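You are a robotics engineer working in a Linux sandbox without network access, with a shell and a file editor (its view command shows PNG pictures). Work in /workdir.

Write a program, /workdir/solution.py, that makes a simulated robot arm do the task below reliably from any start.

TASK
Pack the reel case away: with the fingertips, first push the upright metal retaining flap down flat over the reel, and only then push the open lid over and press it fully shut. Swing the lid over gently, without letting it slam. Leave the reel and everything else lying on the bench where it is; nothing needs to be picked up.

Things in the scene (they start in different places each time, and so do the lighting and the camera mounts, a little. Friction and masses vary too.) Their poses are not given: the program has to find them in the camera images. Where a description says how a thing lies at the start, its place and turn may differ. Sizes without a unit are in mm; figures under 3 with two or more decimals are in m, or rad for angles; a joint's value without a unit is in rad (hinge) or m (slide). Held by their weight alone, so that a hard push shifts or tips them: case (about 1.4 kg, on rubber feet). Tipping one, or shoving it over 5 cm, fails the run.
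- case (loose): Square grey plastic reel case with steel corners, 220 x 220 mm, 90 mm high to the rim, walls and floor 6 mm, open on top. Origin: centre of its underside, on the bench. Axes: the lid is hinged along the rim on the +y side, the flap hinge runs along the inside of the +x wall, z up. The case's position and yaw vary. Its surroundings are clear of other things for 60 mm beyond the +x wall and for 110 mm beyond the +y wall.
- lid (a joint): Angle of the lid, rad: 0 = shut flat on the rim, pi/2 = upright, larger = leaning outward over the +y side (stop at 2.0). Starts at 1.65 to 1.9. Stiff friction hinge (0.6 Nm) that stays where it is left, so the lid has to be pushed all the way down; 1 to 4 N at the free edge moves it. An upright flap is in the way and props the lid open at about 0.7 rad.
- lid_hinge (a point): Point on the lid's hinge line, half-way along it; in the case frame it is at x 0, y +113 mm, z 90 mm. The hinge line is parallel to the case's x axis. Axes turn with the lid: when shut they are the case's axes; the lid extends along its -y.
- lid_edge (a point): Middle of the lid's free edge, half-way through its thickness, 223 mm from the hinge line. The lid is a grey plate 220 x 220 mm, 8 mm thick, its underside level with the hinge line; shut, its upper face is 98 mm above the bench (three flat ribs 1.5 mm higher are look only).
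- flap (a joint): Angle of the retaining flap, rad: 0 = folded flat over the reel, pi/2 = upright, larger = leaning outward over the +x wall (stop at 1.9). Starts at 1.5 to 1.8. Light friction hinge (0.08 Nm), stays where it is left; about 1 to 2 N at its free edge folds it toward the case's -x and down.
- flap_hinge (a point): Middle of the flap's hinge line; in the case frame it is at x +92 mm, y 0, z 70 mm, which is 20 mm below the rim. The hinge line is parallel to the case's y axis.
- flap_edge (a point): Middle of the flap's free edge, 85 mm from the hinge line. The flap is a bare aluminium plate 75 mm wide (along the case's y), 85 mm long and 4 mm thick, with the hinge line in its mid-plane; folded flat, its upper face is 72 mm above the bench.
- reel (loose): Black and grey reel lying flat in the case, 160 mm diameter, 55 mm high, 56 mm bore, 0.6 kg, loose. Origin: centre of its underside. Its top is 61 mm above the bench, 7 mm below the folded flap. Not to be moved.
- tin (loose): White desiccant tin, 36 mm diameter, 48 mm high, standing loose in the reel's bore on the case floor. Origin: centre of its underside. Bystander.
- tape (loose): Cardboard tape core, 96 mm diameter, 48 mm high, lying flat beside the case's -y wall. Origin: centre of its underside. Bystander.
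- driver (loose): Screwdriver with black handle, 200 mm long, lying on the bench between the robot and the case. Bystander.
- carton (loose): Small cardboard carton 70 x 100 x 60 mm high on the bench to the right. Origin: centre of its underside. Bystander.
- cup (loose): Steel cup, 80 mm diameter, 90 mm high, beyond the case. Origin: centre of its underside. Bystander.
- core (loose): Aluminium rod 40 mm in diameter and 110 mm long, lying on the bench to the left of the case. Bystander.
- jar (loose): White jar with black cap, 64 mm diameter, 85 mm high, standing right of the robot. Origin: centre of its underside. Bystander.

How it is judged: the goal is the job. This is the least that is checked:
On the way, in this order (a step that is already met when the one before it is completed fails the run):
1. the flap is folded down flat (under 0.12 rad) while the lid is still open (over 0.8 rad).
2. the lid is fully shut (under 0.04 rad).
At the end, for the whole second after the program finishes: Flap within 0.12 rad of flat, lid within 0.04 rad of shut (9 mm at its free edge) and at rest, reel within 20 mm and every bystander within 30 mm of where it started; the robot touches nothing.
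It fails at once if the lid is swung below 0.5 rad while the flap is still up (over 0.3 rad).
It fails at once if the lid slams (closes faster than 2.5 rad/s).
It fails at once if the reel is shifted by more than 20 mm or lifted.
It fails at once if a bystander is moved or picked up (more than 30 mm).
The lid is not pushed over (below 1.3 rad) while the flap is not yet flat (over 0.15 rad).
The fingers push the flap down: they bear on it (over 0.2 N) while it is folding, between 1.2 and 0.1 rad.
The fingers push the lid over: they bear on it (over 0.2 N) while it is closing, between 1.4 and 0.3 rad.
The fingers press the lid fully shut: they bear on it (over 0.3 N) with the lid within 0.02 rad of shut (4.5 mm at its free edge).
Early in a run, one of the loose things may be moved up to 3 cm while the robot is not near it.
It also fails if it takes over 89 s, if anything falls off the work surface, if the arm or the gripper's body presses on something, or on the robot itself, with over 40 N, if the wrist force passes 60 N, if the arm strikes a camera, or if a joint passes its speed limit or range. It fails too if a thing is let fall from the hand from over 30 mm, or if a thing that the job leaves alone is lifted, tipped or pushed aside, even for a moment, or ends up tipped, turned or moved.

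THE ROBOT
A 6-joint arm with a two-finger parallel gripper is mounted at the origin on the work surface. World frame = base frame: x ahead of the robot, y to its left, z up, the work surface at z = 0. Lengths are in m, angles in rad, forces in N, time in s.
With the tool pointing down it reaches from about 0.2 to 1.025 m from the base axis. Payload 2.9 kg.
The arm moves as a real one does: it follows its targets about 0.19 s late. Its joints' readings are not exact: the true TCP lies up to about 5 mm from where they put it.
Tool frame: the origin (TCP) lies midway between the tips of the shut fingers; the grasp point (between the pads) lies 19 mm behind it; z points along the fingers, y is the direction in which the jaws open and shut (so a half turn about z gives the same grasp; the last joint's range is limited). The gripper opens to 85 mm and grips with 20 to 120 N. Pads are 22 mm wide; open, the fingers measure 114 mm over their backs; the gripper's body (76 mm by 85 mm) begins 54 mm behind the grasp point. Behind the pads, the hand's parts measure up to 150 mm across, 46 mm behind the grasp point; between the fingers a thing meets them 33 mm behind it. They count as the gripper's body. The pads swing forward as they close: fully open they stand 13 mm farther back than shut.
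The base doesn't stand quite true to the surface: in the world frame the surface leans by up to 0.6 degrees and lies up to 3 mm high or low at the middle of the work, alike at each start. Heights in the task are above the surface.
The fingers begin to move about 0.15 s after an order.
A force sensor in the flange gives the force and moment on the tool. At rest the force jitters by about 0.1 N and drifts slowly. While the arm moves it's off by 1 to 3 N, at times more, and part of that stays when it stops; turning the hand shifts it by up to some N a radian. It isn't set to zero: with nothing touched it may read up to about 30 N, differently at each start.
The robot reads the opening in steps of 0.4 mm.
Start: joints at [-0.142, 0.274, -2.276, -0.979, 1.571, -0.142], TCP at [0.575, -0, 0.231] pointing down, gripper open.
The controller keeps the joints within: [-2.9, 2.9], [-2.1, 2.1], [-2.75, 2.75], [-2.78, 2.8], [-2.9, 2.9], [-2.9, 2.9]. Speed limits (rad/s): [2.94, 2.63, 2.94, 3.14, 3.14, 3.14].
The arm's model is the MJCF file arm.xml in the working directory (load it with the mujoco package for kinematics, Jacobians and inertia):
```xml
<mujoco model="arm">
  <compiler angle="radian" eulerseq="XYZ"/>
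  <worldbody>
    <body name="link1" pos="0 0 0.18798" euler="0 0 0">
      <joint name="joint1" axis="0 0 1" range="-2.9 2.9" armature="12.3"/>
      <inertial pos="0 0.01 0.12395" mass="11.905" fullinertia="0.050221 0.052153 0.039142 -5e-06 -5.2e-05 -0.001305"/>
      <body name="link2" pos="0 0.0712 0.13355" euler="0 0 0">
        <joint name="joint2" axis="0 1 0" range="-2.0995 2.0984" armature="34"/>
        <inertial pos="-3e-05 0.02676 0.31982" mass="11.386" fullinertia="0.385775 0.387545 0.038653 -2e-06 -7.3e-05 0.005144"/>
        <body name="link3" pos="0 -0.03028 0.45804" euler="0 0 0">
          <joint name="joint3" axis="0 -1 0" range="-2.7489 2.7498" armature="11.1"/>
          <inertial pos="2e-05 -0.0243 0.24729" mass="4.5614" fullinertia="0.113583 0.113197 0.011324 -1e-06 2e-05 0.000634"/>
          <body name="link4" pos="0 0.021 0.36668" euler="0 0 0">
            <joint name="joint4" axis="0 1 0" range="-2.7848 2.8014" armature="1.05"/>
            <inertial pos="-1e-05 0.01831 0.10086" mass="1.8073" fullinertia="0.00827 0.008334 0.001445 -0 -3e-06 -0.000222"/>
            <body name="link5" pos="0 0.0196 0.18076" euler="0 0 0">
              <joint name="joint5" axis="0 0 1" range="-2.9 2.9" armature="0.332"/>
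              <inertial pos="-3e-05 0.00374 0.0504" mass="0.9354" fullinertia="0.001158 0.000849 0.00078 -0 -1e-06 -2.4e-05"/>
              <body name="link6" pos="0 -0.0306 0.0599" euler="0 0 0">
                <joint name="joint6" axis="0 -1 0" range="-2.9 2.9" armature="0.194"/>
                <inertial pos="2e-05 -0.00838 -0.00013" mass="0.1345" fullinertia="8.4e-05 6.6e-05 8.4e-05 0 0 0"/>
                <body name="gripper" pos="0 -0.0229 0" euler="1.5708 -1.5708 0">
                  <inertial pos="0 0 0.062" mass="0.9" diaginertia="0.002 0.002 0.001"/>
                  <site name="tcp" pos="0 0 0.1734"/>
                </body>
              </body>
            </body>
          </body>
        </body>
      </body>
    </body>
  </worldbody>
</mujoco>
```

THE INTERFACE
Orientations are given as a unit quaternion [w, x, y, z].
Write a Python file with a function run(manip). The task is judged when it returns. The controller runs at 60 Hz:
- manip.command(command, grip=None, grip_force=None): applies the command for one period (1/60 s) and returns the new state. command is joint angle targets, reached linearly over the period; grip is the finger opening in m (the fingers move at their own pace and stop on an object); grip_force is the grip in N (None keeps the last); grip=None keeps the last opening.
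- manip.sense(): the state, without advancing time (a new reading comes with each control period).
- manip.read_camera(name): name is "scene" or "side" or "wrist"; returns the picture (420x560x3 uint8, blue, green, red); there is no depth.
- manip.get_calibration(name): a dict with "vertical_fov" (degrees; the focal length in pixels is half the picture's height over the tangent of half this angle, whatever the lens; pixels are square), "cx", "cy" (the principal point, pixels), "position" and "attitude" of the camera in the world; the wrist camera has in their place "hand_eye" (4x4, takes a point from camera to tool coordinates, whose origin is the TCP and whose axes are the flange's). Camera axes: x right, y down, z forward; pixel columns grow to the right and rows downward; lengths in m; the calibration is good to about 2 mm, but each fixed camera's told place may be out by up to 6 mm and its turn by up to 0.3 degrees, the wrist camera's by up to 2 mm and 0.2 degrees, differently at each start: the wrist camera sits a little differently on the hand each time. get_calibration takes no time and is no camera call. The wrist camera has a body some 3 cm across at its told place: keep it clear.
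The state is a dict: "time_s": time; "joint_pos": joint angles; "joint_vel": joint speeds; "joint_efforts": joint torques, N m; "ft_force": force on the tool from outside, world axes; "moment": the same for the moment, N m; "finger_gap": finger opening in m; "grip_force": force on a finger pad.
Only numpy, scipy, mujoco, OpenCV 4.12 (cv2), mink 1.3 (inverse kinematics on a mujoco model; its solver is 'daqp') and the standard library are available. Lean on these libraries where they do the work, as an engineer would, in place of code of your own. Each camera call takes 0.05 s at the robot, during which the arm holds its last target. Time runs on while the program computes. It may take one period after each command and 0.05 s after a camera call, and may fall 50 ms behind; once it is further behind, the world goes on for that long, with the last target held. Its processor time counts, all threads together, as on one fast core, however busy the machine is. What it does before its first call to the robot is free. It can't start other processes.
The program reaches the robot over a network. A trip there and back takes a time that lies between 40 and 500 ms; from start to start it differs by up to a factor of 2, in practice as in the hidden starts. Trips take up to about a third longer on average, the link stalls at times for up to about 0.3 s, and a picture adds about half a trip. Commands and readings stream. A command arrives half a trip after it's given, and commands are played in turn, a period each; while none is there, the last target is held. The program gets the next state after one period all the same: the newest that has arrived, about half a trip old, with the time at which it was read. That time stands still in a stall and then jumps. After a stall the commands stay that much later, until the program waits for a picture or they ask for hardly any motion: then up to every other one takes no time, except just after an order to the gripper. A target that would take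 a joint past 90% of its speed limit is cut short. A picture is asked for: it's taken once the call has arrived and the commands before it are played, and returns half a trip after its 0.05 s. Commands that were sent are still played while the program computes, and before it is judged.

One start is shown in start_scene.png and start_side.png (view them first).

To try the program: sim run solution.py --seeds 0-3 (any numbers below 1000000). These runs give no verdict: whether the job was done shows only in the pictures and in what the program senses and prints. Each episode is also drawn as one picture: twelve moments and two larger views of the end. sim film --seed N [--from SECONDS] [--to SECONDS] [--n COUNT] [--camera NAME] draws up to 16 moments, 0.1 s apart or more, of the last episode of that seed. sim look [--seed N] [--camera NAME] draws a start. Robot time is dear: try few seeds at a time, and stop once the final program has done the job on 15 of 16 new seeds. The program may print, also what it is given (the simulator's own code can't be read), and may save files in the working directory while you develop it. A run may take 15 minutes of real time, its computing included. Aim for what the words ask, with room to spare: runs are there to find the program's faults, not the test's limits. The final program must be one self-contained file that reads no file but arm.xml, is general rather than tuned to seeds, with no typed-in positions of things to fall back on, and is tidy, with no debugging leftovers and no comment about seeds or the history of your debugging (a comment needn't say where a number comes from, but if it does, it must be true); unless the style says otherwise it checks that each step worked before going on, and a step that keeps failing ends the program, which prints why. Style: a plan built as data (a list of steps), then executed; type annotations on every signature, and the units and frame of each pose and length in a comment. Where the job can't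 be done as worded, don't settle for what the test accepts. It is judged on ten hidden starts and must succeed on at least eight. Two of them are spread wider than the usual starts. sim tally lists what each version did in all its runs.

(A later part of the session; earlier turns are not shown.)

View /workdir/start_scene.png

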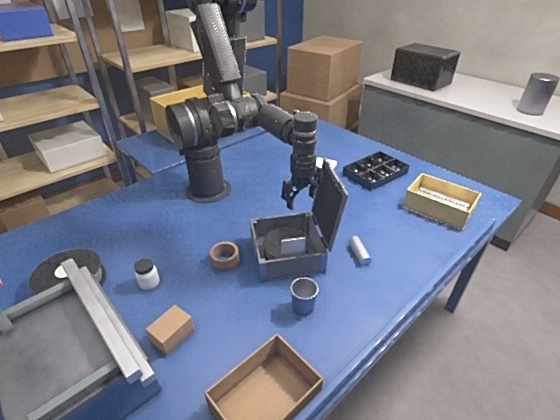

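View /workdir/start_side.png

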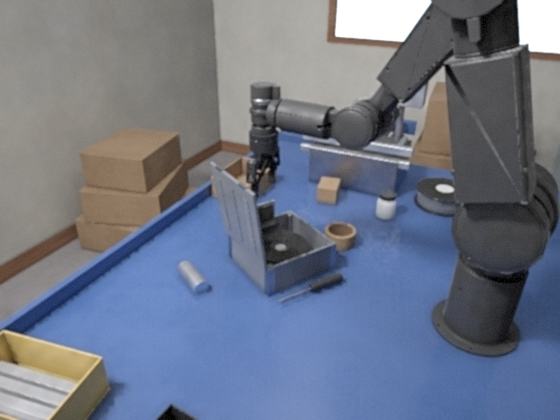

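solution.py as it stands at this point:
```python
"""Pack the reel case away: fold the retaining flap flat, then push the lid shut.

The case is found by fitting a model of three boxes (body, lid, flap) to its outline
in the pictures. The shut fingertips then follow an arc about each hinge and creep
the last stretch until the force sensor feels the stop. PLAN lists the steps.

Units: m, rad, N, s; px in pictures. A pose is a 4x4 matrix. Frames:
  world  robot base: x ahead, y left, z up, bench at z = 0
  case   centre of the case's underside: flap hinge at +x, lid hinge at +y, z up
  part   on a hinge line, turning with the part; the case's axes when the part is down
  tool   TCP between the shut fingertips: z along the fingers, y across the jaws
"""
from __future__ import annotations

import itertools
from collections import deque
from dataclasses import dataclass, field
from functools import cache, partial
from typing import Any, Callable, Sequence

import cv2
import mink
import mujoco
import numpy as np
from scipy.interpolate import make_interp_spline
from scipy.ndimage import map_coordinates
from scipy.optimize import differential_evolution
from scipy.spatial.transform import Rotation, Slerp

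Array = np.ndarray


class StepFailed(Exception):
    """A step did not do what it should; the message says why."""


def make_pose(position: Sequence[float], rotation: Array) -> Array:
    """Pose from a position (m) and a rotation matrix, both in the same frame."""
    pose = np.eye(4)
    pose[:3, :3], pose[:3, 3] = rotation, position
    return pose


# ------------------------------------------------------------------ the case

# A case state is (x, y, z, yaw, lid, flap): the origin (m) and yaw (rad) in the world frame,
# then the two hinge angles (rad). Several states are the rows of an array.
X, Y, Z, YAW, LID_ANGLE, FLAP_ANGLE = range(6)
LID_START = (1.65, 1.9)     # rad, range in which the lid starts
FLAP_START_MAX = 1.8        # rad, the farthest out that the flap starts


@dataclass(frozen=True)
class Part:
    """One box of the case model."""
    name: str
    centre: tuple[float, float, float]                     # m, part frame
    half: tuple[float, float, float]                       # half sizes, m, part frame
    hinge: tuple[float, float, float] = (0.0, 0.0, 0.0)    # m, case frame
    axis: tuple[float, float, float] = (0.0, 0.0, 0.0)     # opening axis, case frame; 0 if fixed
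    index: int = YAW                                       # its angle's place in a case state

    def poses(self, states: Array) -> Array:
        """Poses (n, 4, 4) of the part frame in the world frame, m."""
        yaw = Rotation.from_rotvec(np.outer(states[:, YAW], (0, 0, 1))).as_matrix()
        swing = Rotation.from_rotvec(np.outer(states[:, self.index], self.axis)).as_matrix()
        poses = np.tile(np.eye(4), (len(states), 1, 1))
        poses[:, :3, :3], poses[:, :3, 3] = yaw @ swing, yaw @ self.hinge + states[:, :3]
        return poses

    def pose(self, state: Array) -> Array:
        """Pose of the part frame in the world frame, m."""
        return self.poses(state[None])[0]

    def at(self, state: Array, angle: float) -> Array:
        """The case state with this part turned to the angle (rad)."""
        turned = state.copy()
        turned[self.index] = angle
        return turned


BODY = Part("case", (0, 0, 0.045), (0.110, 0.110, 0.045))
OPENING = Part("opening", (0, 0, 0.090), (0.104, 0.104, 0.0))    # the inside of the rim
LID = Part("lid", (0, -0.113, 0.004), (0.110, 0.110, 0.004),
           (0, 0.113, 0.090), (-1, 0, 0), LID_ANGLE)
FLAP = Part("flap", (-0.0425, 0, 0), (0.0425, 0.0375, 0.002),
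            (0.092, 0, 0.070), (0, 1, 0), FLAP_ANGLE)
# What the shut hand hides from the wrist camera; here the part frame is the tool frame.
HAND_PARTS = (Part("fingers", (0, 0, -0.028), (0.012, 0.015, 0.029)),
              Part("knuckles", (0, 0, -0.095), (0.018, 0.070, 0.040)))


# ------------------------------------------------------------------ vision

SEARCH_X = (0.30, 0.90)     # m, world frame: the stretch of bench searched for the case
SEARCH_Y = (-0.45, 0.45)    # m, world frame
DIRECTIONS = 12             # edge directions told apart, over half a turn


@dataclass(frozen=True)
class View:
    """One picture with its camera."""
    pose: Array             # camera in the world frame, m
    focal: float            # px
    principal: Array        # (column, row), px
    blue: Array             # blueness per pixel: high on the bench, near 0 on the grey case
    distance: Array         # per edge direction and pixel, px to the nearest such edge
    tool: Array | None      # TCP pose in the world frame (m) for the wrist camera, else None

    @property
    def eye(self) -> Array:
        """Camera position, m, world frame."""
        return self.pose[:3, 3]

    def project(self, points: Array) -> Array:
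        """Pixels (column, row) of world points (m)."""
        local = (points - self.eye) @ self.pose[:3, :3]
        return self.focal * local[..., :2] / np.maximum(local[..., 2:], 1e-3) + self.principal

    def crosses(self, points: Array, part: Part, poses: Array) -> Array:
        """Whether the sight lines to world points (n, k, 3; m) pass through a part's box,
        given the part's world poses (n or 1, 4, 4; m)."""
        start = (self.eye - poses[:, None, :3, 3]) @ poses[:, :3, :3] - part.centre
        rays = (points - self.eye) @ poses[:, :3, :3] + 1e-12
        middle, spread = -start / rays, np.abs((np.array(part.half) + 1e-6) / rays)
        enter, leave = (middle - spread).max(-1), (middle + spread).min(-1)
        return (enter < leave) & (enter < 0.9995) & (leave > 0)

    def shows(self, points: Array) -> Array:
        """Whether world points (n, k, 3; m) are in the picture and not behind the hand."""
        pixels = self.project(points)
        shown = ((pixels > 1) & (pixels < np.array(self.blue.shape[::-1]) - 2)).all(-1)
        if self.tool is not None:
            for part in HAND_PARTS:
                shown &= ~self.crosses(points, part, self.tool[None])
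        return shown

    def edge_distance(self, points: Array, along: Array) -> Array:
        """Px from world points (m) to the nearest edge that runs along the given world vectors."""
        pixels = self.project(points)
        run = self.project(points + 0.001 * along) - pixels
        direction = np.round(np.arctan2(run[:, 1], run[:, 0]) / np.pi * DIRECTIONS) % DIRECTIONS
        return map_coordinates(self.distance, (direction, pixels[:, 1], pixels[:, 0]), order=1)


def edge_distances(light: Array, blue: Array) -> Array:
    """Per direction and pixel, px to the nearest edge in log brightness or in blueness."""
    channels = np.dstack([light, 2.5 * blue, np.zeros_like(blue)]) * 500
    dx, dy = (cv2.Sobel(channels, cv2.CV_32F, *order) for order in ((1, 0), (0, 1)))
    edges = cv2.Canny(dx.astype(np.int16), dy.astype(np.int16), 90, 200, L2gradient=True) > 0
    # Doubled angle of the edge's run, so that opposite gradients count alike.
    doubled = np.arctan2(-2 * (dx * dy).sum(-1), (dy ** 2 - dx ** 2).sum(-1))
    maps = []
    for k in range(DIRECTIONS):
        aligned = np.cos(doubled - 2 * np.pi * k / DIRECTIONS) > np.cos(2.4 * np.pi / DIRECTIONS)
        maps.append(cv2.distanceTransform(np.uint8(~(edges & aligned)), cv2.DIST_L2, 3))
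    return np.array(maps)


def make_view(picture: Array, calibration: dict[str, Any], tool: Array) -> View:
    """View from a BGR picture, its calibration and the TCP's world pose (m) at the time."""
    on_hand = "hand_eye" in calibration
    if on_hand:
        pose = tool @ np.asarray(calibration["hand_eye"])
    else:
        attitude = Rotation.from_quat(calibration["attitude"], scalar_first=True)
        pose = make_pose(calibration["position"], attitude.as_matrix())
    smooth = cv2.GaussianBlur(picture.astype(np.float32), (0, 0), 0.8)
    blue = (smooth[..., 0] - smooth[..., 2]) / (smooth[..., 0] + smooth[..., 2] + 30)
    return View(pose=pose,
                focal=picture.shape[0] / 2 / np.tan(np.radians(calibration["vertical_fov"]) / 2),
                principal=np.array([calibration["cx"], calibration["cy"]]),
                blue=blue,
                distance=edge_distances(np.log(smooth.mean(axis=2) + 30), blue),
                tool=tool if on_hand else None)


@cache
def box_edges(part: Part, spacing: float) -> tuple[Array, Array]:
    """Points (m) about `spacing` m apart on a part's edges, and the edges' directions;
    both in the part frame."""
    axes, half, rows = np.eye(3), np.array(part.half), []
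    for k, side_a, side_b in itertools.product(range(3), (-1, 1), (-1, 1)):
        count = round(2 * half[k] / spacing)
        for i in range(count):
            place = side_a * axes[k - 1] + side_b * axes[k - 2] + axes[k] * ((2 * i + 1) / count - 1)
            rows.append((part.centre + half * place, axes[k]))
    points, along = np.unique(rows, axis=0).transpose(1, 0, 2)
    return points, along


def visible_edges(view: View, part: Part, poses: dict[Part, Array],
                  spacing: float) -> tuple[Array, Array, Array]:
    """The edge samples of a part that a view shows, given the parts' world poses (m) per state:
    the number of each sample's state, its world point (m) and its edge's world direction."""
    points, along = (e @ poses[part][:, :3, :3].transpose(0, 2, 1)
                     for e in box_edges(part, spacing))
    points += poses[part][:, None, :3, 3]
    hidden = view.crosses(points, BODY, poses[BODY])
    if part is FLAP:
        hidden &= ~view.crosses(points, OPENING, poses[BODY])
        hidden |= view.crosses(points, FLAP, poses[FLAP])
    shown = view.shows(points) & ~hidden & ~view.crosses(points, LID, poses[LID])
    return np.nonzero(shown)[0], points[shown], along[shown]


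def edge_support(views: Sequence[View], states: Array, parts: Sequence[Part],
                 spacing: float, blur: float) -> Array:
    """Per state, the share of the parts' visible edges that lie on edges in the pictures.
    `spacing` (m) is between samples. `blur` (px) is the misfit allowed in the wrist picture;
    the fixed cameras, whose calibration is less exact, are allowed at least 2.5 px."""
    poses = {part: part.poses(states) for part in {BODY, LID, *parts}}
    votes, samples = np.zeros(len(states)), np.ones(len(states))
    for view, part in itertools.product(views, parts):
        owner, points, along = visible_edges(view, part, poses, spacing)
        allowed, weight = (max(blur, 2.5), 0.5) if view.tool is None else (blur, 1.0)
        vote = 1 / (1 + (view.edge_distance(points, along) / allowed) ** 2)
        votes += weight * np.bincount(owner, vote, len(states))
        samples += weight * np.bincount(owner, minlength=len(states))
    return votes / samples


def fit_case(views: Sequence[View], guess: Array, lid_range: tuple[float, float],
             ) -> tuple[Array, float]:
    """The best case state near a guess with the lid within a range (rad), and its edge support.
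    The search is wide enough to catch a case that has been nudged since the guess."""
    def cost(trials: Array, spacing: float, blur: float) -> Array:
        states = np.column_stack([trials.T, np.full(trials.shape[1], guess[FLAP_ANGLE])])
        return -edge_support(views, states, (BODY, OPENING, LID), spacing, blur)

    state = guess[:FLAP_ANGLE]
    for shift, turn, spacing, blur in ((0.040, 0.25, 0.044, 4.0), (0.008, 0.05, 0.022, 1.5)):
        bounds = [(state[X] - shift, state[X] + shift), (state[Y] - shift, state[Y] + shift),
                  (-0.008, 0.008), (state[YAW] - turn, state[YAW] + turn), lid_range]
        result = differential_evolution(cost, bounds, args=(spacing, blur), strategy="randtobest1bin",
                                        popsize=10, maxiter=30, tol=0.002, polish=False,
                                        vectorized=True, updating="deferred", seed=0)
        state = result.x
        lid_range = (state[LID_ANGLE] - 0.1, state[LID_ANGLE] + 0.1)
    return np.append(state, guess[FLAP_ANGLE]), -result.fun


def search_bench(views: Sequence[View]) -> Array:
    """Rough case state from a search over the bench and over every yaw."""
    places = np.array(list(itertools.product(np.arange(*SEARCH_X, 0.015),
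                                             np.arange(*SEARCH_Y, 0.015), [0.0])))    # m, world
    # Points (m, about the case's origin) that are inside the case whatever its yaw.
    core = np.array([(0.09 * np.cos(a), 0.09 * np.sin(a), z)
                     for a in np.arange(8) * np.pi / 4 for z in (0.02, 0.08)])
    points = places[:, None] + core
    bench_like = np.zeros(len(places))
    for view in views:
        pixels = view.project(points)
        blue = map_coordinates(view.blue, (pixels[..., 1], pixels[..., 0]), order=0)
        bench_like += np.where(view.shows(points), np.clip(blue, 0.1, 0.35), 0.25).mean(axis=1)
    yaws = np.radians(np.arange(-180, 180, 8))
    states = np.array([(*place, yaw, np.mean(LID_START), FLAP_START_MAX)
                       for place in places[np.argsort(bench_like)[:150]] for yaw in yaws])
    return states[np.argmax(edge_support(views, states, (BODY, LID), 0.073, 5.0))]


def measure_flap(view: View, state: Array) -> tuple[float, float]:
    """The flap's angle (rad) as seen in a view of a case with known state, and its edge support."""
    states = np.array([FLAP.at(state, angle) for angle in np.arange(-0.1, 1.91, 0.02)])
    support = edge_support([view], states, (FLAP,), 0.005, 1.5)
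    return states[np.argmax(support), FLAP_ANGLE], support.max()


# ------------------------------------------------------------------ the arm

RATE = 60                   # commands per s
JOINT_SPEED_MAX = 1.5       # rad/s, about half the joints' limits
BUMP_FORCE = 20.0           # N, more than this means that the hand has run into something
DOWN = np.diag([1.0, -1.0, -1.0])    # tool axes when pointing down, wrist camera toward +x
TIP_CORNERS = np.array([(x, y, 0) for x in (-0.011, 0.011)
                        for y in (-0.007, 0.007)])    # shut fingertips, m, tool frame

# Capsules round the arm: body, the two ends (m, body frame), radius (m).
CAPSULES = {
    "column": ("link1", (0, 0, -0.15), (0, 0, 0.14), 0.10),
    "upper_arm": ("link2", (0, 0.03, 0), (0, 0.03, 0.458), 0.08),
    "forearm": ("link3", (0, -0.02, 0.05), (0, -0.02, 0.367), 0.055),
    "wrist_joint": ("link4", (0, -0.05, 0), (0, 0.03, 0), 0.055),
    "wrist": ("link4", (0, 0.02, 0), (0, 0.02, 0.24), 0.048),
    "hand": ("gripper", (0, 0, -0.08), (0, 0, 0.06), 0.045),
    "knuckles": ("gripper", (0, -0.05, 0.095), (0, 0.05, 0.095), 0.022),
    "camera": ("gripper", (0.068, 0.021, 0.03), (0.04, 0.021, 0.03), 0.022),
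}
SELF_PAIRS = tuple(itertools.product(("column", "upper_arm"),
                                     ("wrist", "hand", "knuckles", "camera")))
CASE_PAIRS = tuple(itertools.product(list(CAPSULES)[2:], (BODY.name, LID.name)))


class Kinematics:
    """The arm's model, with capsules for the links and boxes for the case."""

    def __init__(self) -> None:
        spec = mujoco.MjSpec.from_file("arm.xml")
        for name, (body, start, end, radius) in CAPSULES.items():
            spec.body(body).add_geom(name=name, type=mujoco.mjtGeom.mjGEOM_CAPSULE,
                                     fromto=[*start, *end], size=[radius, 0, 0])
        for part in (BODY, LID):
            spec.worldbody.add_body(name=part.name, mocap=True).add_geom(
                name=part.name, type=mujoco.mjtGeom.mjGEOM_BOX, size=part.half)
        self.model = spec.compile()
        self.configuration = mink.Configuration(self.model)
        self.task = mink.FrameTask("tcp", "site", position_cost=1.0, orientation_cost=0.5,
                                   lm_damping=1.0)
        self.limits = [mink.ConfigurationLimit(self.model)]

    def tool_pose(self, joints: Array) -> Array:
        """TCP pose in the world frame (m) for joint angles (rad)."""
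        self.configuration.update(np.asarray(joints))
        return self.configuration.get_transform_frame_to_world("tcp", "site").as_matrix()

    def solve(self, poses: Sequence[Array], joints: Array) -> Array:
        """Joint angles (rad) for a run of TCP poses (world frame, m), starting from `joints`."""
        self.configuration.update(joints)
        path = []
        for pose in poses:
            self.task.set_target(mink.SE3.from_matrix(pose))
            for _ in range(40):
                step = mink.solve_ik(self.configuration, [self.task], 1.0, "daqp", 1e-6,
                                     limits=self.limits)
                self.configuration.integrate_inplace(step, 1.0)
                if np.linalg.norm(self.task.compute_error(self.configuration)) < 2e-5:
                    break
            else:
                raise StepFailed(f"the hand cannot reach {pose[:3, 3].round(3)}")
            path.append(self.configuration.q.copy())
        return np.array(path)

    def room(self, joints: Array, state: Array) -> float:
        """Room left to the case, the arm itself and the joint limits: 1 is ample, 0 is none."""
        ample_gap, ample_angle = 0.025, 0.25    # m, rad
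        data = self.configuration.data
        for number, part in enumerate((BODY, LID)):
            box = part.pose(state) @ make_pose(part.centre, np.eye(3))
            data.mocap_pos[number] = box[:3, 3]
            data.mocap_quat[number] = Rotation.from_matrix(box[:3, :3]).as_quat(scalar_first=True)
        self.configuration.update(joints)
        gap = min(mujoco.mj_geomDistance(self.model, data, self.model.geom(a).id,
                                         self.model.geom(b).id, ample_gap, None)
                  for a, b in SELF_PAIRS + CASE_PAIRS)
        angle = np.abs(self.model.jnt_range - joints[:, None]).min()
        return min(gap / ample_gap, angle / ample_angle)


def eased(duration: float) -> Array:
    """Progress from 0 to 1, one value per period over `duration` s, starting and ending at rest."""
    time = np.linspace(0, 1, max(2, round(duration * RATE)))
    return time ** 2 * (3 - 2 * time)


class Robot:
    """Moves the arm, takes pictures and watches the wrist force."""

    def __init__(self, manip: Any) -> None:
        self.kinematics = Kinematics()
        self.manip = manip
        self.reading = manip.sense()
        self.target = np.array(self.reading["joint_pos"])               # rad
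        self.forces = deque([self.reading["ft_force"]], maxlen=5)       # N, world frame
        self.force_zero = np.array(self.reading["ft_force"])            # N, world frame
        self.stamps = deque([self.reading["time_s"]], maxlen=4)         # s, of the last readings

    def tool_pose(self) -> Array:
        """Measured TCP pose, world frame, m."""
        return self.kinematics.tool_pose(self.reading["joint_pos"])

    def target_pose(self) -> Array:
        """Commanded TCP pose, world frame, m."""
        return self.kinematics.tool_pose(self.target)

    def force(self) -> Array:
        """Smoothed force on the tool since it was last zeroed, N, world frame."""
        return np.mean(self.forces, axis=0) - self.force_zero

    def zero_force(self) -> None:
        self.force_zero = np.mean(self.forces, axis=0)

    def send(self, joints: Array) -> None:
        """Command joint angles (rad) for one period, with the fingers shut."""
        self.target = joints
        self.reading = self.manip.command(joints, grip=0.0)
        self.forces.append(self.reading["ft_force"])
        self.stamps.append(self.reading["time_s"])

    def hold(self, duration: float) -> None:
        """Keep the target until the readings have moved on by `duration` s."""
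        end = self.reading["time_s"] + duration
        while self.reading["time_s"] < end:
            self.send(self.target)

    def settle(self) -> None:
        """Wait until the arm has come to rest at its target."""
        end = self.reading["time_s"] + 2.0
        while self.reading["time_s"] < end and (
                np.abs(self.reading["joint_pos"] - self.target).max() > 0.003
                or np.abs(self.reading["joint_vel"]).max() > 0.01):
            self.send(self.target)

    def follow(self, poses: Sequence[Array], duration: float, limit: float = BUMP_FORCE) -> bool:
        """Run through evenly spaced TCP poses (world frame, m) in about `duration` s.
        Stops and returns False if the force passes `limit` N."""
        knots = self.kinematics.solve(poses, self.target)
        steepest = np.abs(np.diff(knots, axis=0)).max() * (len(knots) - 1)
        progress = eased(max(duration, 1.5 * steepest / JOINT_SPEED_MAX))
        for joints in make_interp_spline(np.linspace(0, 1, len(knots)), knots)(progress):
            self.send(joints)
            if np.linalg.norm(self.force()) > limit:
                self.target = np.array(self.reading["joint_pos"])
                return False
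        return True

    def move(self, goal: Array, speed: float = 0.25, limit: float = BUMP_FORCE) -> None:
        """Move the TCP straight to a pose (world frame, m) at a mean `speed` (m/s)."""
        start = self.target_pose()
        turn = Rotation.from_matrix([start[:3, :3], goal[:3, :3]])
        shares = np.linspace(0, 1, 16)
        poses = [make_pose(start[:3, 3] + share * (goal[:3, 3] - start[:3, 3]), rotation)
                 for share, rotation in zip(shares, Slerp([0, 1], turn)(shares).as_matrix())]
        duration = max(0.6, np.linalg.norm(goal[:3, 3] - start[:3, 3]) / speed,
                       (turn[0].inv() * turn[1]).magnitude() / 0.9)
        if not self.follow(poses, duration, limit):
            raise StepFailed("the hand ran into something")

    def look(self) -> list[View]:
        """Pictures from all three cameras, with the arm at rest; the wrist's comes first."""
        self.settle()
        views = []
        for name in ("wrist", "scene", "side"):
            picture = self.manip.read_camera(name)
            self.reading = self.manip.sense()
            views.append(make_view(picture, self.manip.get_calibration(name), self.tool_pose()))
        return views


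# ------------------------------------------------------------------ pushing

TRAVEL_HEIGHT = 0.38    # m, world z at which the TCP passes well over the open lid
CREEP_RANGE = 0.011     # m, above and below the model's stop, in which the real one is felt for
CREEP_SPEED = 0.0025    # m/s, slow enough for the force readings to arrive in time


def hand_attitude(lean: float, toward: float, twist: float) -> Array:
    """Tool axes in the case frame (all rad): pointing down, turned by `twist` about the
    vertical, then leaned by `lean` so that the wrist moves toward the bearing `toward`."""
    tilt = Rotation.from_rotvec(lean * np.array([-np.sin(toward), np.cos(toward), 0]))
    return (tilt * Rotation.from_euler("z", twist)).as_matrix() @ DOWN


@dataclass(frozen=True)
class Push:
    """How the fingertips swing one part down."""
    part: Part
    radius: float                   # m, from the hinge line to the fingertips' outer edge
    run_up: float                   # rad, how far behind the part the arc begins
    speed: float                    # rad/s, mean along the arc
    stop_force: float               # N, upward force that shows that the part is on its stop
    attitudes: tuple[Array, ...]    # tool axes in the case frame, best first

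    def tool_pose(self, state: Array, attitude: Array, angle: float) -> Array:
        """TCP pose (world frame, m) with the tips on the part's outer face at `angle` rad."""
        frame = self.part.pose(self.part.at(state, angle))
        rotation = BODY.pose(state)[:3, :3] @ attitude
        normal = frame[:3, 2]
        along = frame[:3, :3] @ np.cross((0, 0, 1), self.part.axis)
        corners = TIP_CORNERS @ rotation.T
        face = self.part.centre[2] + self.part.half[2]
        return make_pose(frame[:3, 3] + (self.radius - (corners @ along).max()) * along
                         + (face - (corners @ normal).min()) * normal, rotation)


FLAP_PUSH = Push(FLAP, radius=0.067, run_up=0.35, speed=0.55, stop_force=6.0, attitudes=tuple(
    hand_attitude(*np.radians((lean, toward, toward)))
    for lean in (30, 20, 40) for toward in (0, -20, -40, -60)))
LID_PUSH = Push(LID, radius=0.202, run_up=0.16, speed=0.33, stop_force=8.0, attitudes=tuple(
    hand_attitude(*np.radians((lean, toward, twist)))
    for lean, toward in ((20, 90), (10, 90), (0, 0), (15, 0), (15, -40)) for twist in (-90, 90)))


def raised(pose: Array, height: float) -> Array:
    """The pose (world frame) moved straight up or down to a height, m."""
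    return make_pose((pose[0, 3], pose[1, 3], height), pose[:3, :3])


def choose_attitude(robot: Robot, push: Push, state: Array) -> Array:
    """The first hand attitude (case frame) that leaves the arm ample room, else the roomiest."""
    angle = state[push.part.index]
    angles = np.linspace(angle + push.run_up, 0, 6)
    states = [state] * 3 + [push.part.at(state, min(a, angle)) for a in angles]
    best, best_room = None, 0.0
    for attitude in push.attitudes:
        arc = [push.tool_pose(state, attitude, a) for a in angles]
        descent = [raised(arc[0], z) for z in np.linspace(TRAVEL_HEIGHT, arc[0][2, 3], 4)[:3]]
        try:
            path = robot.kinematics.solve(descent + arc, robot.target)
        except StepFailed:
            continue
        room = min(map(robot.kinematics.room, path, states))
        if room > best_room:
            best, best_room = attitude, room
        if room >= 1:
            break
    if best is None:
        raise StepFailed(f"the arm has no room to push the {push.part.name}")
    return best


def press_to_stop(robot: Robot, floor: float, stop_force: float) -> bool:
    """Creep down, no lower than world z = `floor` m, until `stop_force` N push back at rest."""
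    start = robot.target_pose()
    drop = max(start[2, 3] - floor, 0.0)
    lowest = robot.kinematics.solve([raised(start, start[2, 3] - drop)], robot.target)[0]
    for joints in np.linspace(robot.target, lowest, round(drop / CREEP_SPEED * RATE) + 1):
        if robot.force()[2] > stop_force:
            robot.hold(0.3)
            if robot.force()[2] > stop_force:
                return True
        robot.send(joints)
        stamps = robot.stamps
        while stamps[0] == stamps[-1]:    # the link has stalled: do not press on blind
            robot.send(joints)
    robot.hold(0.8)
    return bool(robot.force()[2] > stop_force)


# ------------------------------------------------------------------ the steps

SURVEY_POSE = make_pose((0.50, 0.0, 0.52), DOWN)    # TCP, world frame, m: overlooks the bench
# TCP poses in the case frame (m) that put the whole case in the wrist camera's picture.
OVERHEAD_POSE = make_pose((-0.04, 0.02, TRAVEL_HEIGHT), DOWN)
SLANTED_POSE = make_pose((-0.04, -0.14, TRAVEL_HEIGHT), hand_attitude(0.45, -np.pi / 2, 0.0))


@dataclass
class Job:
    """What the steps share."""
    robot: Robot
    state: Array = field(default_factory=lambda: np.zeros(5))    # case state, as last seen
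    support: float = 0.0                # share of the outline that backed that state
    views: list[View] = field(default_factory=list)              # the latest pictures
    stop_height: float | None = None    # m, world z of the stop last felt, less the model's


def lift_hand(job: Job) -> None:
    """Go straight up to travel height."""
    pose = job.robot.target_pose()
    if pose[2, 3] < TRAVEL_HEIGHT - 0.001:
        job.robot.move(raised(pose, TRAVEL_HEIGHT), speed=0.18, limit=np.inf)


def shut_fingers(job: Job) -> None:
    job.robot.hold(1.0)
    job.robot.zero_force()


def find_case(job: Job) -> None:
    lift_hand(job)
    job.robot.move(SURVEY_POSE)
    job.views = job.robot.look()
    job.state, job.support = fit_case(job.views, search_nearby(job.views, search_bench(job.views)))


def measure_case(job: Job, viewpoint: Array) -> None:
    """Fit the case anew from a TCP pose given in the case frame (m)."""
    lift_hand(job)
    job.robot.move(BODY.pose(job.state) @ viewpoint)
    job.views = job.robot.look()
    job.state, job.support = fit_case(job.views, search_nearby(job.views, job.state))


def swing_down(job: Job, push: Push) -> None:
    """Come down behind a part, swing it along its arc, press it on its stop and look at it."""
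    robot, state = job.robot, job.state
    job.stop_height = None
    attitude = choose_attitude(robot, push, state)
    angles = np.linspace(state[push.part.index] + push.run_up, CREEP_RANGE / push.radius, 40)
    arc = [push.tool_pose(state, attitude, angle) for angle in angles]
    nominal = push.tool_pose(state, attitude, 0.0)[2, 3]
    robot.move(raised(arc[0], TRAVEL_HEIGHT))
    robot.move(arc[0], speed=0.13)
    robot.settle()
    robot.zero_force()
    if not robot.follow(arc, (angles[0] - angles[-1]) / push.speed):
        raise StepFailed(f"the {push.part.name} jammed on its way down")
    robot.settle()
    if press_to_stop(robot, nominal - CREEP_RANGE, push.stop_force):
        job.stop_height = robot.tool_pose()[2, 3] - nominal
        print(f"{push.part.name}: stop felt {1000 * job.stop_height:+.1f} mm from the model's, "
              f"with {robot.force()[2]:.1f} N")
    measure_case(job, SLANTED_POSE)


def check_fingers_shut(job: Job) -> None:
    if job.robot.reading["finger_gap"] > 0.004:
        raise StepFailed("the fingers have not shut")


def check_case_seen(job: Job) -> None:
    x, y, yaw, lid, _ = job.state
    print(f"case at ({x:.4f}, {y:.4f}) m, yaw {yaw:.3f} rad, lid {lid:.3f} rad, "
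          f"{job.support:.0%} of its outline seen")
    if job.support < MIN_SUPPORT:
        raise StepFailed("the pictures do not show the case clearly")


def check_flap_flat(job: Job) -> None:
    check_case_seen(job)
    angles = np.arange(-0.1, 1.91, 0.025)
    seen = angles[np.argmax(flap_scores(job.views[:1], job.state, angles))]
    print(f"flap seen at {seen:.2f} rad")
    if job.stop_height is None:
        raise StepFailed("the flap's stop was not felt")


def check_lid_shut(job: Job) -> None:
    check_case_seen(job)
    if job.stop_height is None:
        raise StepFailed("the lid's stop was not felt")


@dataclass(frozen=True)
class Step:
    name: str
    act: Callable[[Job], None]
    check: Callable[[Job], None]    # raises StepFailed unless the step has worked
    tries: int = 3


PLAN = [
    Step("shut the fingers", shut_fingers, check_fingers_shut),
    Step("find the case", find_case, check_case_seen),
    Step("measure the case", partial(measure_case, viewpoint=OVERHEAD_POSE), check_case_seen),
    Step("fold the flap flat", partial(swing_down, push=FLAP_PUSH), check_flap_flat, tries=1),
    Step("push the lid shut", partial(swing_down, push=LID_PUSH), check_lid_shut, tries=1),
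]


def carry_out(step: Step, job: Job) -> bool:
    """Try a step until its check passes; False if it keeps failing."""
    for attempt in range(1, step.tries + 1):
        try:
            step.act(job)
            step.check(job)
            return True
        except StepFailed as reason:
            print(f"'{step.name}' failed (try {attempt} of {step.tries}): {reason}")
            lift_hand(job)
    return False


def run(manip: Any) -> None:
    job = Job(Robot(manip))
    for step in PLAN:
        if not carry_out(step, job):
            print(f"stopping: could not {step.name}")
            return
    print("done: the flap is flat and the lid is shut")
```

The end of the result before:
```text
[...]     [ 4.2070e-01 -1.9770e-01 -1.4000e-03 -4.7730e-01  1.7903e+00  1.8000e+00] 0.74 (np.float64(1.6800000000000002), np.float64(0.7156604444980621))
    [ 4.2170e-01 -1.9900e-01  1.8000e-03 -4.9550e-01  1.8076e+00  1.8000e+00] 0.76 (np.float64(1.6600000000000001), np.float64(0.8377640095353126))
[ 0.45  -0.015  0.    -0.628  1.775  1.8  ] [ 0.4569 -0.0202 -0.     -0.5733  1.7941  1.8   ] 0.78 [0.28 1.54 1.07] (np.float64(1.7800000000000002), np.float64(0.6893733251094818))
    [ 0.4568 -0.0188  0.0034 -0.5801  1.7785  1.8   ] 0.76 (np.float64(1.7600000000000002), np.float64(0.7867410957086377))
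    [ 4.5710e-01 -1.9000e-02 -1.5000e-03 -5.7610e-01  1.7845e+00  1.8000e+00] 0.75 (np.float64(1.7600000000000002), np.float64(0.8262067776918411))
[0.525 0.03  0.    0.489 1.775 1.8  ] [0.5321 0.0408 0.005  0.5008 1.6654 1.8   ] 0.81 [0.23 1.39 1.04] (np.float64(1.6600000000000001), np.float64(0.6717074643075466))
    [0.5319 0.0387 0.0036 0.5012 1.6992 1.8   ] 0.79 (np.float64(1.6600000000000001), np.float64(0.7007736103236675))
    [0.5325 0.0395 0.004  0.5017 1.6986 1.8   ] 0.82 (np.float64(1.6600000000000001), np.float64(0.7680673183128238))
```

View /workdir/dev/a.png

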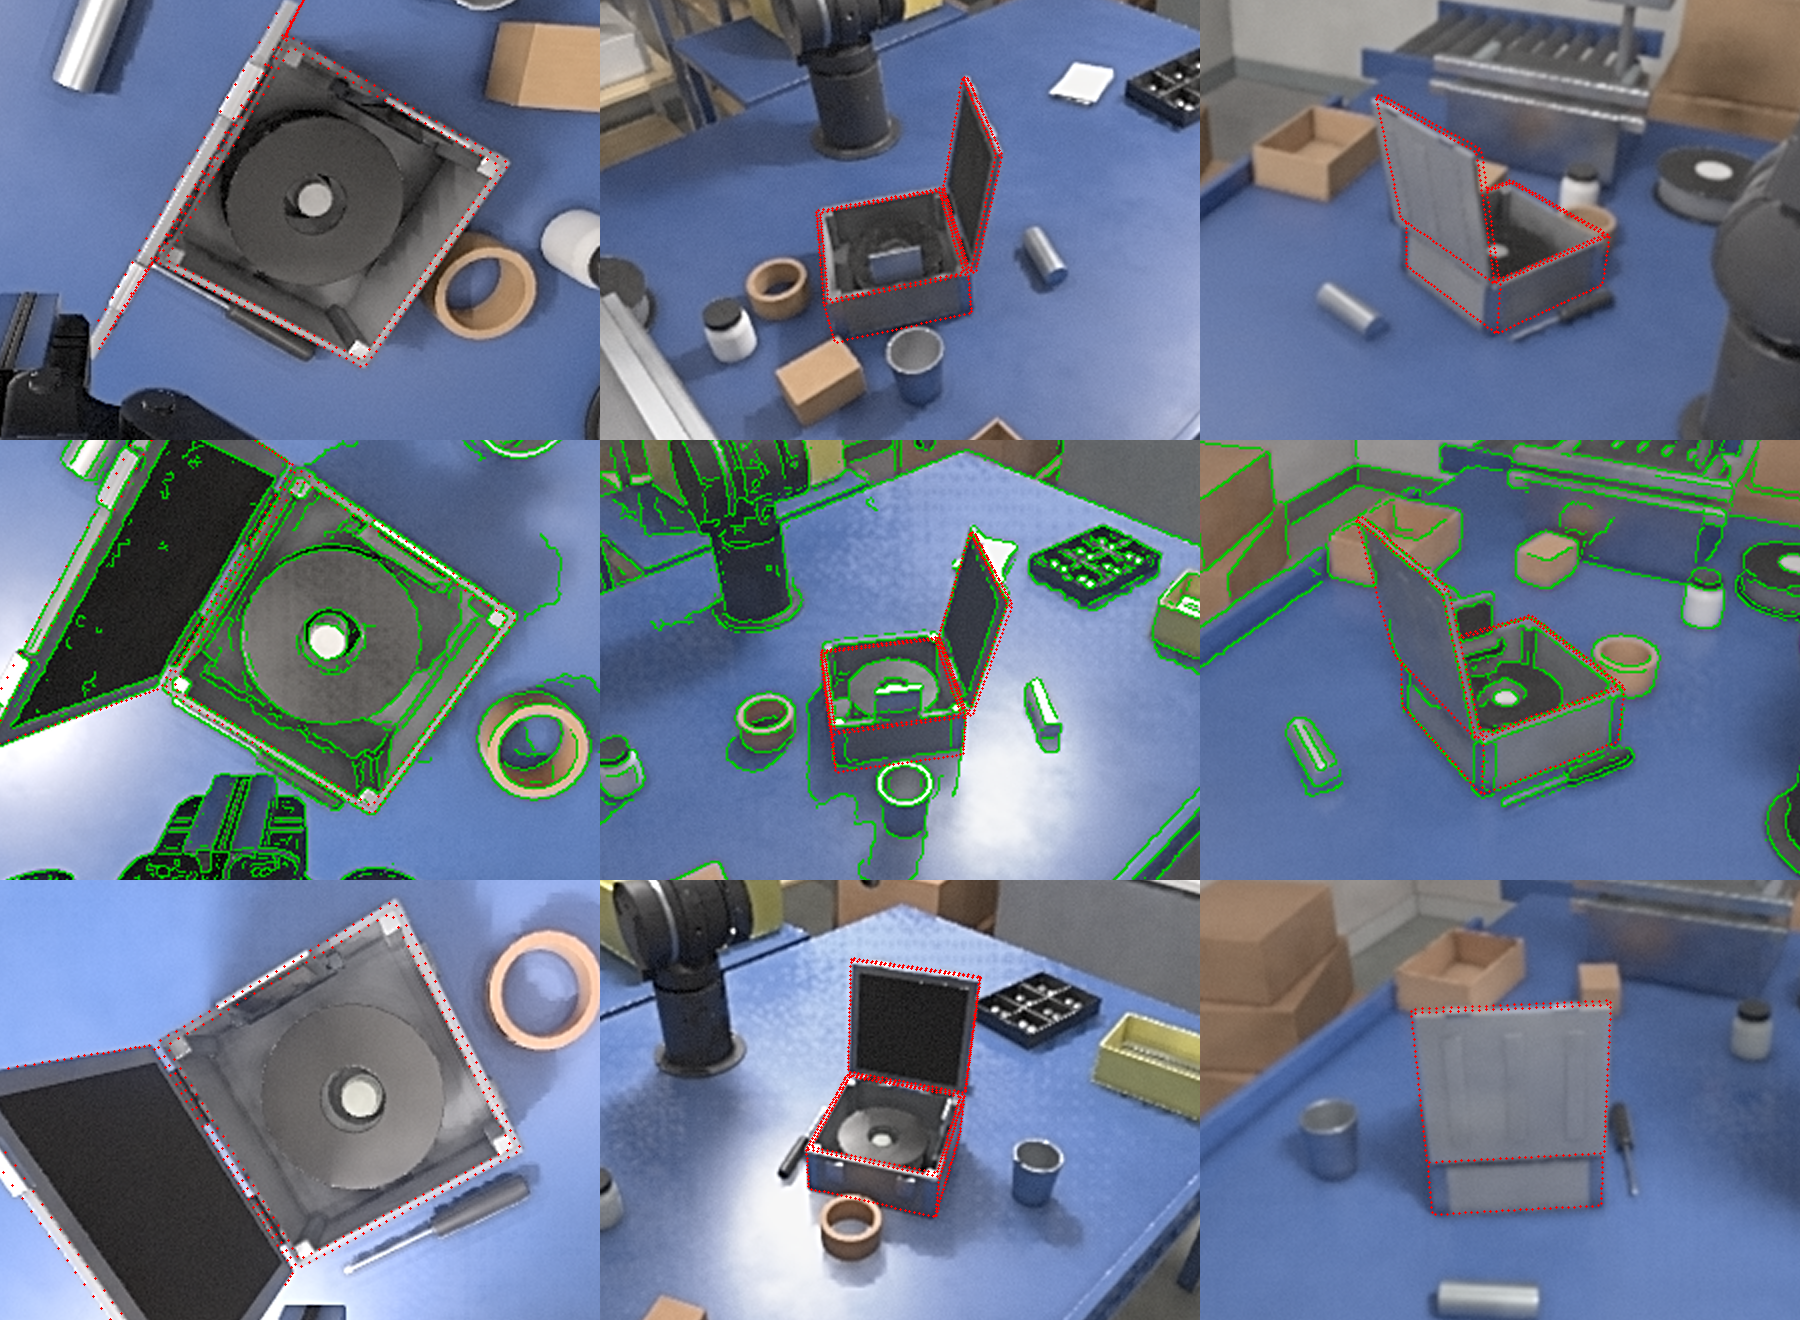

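```bash
cd /workdir; python - <<'E'
s=open('solution.py').read()
s=s.replace("np.zeros(5))    # case","np.zeros(6))    # case")
s=s.replace("""fit_case(job.views, search_nearby(job.views, search_bench(job.views)))""","fit_case(job.views, search_bench(job.views), LID_OPEN)")
s=s.replace("""fit_case(job.views, search_nearby(job.views, job.state))""","fit_case(job.views, job.state, LID_ANYWHERE)")
s=s.replace("""LID_START = (1.65, 1.9)     # rad, range in which the lid starts
""","""LID_OPEN = (1.55, 2.0)      # rad, round the range in which the lid starts
LID_ANYWHERE = (0.0, 2.0)   # rad, between its stops
""").replace("np.mean(LID_START)","np.mean(LID_OPEN)")
s=s.replace("""DIRECTIONS = 12 ""","""MIN_SUPPORT = 0.6           # share of the model's edges that must be found in the pictures
DIRECTIONS = 12 """)
s=s.replace("""    x, y, yaw, lid, _ = job.state
    print(f"case at ({x:.4f}, {y:.4f}) m""","""    x, y, z, yaw, lid, _ = job.state
    print(f"case at ({x:.4f}, {y:.4f}, {z:.4f}) m""")
s=s.replace("""    angles = np.arange(-0.1, 1.91, 0.025)
    seen = angles[np.argmax(flap_scores(job.views[:1], job.state, angles))]
    print(f"flap seen at {seen:.2f} rad")""","""    seen, support = measure_flap(job.views[0], job.state)
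    print(f"flap seen at {seen:.2f} rad {support:.2f}")""")
s=s.replace("""    robot, state = job.robot, job.state
""","""    robot, state = job.robot, job.state.copy()
    state[Z] = 0.0    # the bench's nominal height is surer than the pictures'
""")
open('solution.py','w').write(s)
E
cat > dev/wrap.py <<'E'

import pickle as _p, os as _o
_run=run
class _Rec:
    def __init__(s,m): s.m=m; s.log=[]; s.shots=[]
    def command(s,c,**k):
        r=s.m.command(c,**k); s.log.append((np.array(c),r)); return r
    def sense(s): return s.m.sense()
    def get_calibration(s,n): return s.m.get_calibration(n)
    def read_camera(s,n):
        im=s.m.read_camera(n); r=s.m.sense(); s.shots.append((n,im,np.array(r['joint_pos']),r['time_s'])); return im
def run(manip):
    r=_Rec(manip)
    try: _run(r)
    finally:
        cal={n:manip.get_calibration(n) for n in('scene','side','wrist')}
        f='dev/data/r%05d.pkl'%(int(abs(cal['scene']['position'][0])*1e7)%100000); print(f)
        _p.dump(dict(cal=cal,shots=r.shots,log=r.log),open(f,'wb'))
E
cat > dev/tr.py <<'E'
import sys,time; sys.path.insert(0,'.')
from solution import *
import solution as S
class Rb: pass
r=Rb(); r.kinematics=K=Kinematics(); q0=np.array([-0.142, 0.274, -2.276, -0.979, 1.571, -0.142])
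def mv(q,goal):
    start=K.tool_pose(q); turn=Rotation.from_matrix([start[:3,:3],goal[:3,:3]]); sh=np.linspace(0,1,16)
    return K.solve([make_pose(start[:3,3]+s*(goal[:3,3]-start[:3,3]),R) for s,R in zip(sh,Slerp([0,1],turn)(sh).as_matrix())],q)
qs=mv(q0,SURVEY_POSE)[-1]
for x,y,yaw in itertools.product([.37,.42,.55,.72],[-.25,0,.2],[-55,-25,0,25,55]):
    st=np.array([x,y,0,np.radians(yaw),1.9,1.8]); out=[]; t=time.process_time()
    try:
        q=qs
        for view,push in((OVERHEAD_POSE,FLAP_PUSH),(SLANTED_POSE,LID_PUSH)):
            p=mv(q,BODY.pose(st)@view); out.append('view %.1f'%min(K.room(a,st) for a in p)); r.target=q=p[-1]
            A=choose_attitude(r,push,st); i=[k for k,a in enumerate(push.attitudes) if a is A][0]
            an=np.linspace(1.9*(push is LID_PUSH)+1.8*(push is FLAP_PUSH)+push.run_up,0,12); arc=[push.tool_pose(st,A,a) for a in an]
            p1=mv(q,raised(arc[0],TRAVEL_HEIGHT)); p2=mv(p1[-1],arc[0]); p3=K.solve(arc,p2[-1]); p4=mv(p3[-1],raised(arc[-1],TRAVEL_HEIGHT)); q=p4[-1]
            e=push.part.at(st,0)
            out.append('%s #%d %.1f'%(push.part.name,i,min([K.room(a,st) for a in [*p1,*p2]]+[K.room(a,push.part.at(st,min(1.9,b))) for a,b in zip(p3,an)]+[K.room(a,e) for a in p4])))
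        mv(q,BODY.pose(st)@SLANTED_POSE)
    except StepFailed as e: out.append(str(e))
    print(x,y,yaw,out,round(time.process_time()-t,2))
E
python dev/tr.py
```

```text
0.37 -0.25 -55 ['view 1.0', 'flap #0 1.0', 'view 1.0', 'lid #6 0.5'] 0.11
0.37 -0.25 -25 ['view 1.0', 'flap #0 1.0', 'view 1.0', 'lid #7 0.5'] 0.11
0.37 -0.25 0 ['view 1.0', 'flap #0 1.0', 'view 1.0', 'lid #7 0.5'] 0.11
0.37 -0.25 25 ['view 1.0', 'flap #1 1.0', 'view 1.0', 'lid #6 0.3'] 0.12
0.37 -0.25 55 ['view 1.0', 'flap #3 1.0', 'view 1.0', 'lid #8 0.0'] 0.12
0.37 0 -55 ['view 1.0', 'flap #8 1.0', 'view 1.0', 'the arm has no room to push the lid'] 0.13
0.37 0 -25 ['view 1.0', 'flap #0 1.0', 'view 1.0', 'the arm has no room to push the lid'] 0.1
0.37 0 0 ['view 1.0', 'flap #0 1.0', 'view 1.0', 'lid #6 0.2'] 0.12
0.37 0 25 ['view 1.0', 'flap #0 1.0', 'view 1.0', 'lid #6 0.4'] 0.11
0.37 0 55 ['view 1.0', 'flap #1 1.0', 'view 1.0', 'lid #6 0.3'] 0.12
0.37 0.2 -55 ['view 1.0', 'flap #8 0.8', 'the hand cannot reach [0.232 0.152 0.38 ]'] 0.09
0.37 0.2 -25 ['view 1.0', 'flap #0 1.0', 'view 0.8', 'lid #0 0.0'] 0.12
0.37 0.2 0 ['view 1.0', 'flap #0 1.0', 'view 1.0', 'lid #6 0.3'] 0.11
0.37 0.2 25 ['view 1.0', 'flap #0 1.0', 'view 1.0', 'lid #6 0.5'] 0.11
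0.37 0.2 55 ['view 1.0', 'flap #0 1.0', 'view 1.0', 'lid #7 0.5'] 0.11
0.42 -0.25 -55 ['view 1.0', 'flap #0 1.0', 'view 1.0', 'lid #0 0.6'] 0.11
0.42 -0.25 -25 ['view 1.0', 'flap #0 1.0', 'view 1.0', 'lid #4 0.8'] 0.11
0.42 -0.25 0 ['view 1.0', 'flap #0 1.0', 'view 1.0', 'lid #4 0.6'] 0.11
0.42 -0.25 25 ['view 1.0', 'flap #1 1.0', 'view 1.0', 'lid #6 0.5'] 0.11
0.42 -0.25 55 ['view 1.0', 'flap #3 1.0', 'view 1.0', 'lid #8 0.1'] 0.11
0.42 0 -55 ['view 1.0', 'flap #0 1.0', 'view 0.7', 'lid #0 0.0'] 0.12
0.42 0 -25 ['view 1.0', 'flap #0 1.0', 'view 1.0', 'lid #6 0.4'] 0.12
0.42 0 0 ['view 1.0', 'flap #0 1.0', 'view 1.0', 'lid #7 0.5'] 0.12
0.42 0 25 ['view 1.0', 'flap #0 1.0', 'view 1.0', 'lid #7 0.5'] 0.11
0.42 0 55 ['view 1.0', 'flap #1 1.0', 'view 1.0', 'lid #6 0.4'] 0.11
0.42 0.2 -55 ['view 1.0', 'flap #0 1.0', 'the hand cannot reach [0.293 0.154 0.38 ]'] 0.04
0.42 0.2 -25 ['view 1.0', 'flap #0 1.0', 'view 0.7', 'lid #0 0.5'] 0.12
0.42 0.2 0 ['view 1.0', 'flap #0 1.0', 'view 1.0', 'lid #6 0.5'] 0.11
0.42 0.2 25 ['view 1.0', 'flap #0 1.0', 'view 1.0', 'lid #6 0.5'] 0.11
0.42 0.2 55 ['view 1.0', 'flap #0 1.0', 'view 1.0', 'lid #7 0.5'] 0.11
0.55 -0.25 -55 ['view 1.0', 'flap #0 1.0', 'view 1.0', 'lid #0 1.0'] 0.07
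0.55 -0.25 -25 ['view 1.0', 'flap #0 1.0', 'view 1.0', 'lid #0 1.0'] 0.07
0.55 -0.25 0 ['view 1.0', 'flap #0 1.0', 'view 1.0', 'lid #0 1.0'] 0.07
0.55 -0.25 25 ['view 1.0', 'flap #1 1.0', 'view 1.0', 'lid #4 0.9'] 0.11
0.55 -0.25 55 ['view 1.0', 'flap #2 1.0', 'view 1.0', 'lid #6 0.5'] 0.11
0.55 0 -55 ['view 1.0', 'flap #0 1.0', 'view 0.6', 'lid #1 0.6'] 0.08
0.55 0 -25 ['view 1.0', 'flap #0 1.0', 'view 1.0', 'lid #0 1.0'] 0.08
0.55 0 0 ['view 1.0', 'flap #0 1.0', 'view 1.0', 'lid #0 1.0'] 0.08
0.55 0 25 ['view 1.0', 'flap #0 1.0', 'view 1.0', 'lid #0 1.0'] 0.07
0.55 0 55 ['view 1.0', 'flap #1 1.0', 'view 1.0', 'lid #7 0.5'] 0.12
0.55 0.2 -55 ['view 1.0', 'flap #0 1.0', 'view 0.2', 'lid #1 0.2'] 0.08
0.55 0.2 -25 ['view 1.0', 'flap #0 1.0', 'view 1.0', 'lid #0 1.0'] 0.07
0.55 0.2 0 ['view 1.0', 'flap #0 1.0', 'view 1.0', 'lid #0 1.0'] 0.07
0.55 0.2 25 ['view 1.0', 'flap #0 1.0', 'view 1.0', 'lid #0 1.0'] 0.07
0.55 0.2 55 ['view 1.0', 'flap #0 1.0', 'view 1.0', 'lid #2 1.0'] 0.08
0.72 -0.25 -55 ['view 1.0', 'flap #1 1.0', 'view 1.0', 'lid #0 1.0'] 0.07
0.72 -0.25 -25 ['view 1.0', 'flap #3 1.0', 'view 1.0', 'lid #0 1.0'] 0.08
0.72 -0.25 0 ['view 1.0', 'flap #4 1.0', 'view 1.0', 'lid #0 1.0'] 0.08
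0.72 -0.25 25 ['view 1.0', 'flap #6 1.0', 'view 1.0', 'lid #0 1.0'] 0.09
0.72 -0.25 55 ['view 1.0', 'flap #2 1.0', 'the hand cannot reach [ 0.802 -0.344  0.38 ]'] 0.05
0.72 0 -55 ['view 1.0', 'flap #0 1.0', 'view 1.0', 'lid #2 1.0'] 0.08
0.72 0 -25 ['view 1.0', 'flap #1 1.0', 'view 1.0', 'lid #0 1.0'] 0.07
0.72 0 0 ['view 1.0', 'flap #2 1.0', 'view 1.0', 'lid #0 1.0'] 0.07
0.72 0 25 ['view 1.0', 'flap #3 1.0', 'view 1.0', 'lid #0 1.0'] 0.08
0.72 0 55 ['view 1.0', 'flap #1 1.0', 'view 1.0', 'lid #0 1.0'] 0.08
0.72 0.2 -55 ['view 1.0', 'flap #0 1.0', 'view 1.0', 'lid #3 1.0'] 0.08
0.72 0.2 -25 ['view 1.0', 'flap #0 1.0', 'view 1.0', 'lid #0 1.0'] 0.07
0.72 0.2 0 ['view 1.0', 'flap #2 1.0', 'view 1.0', 'lid #0 1.0'] 0.08
0.72 0.2 25 ['view 1.0', 'flap #3 1.0', 'view 1.0', 'lid #0 1.0'] 0.08
0.72 0.2 55 ['view 1.0', 'flap #0 1.0', 'view 1.0', 'lid #0 1.0'] 0.07
```

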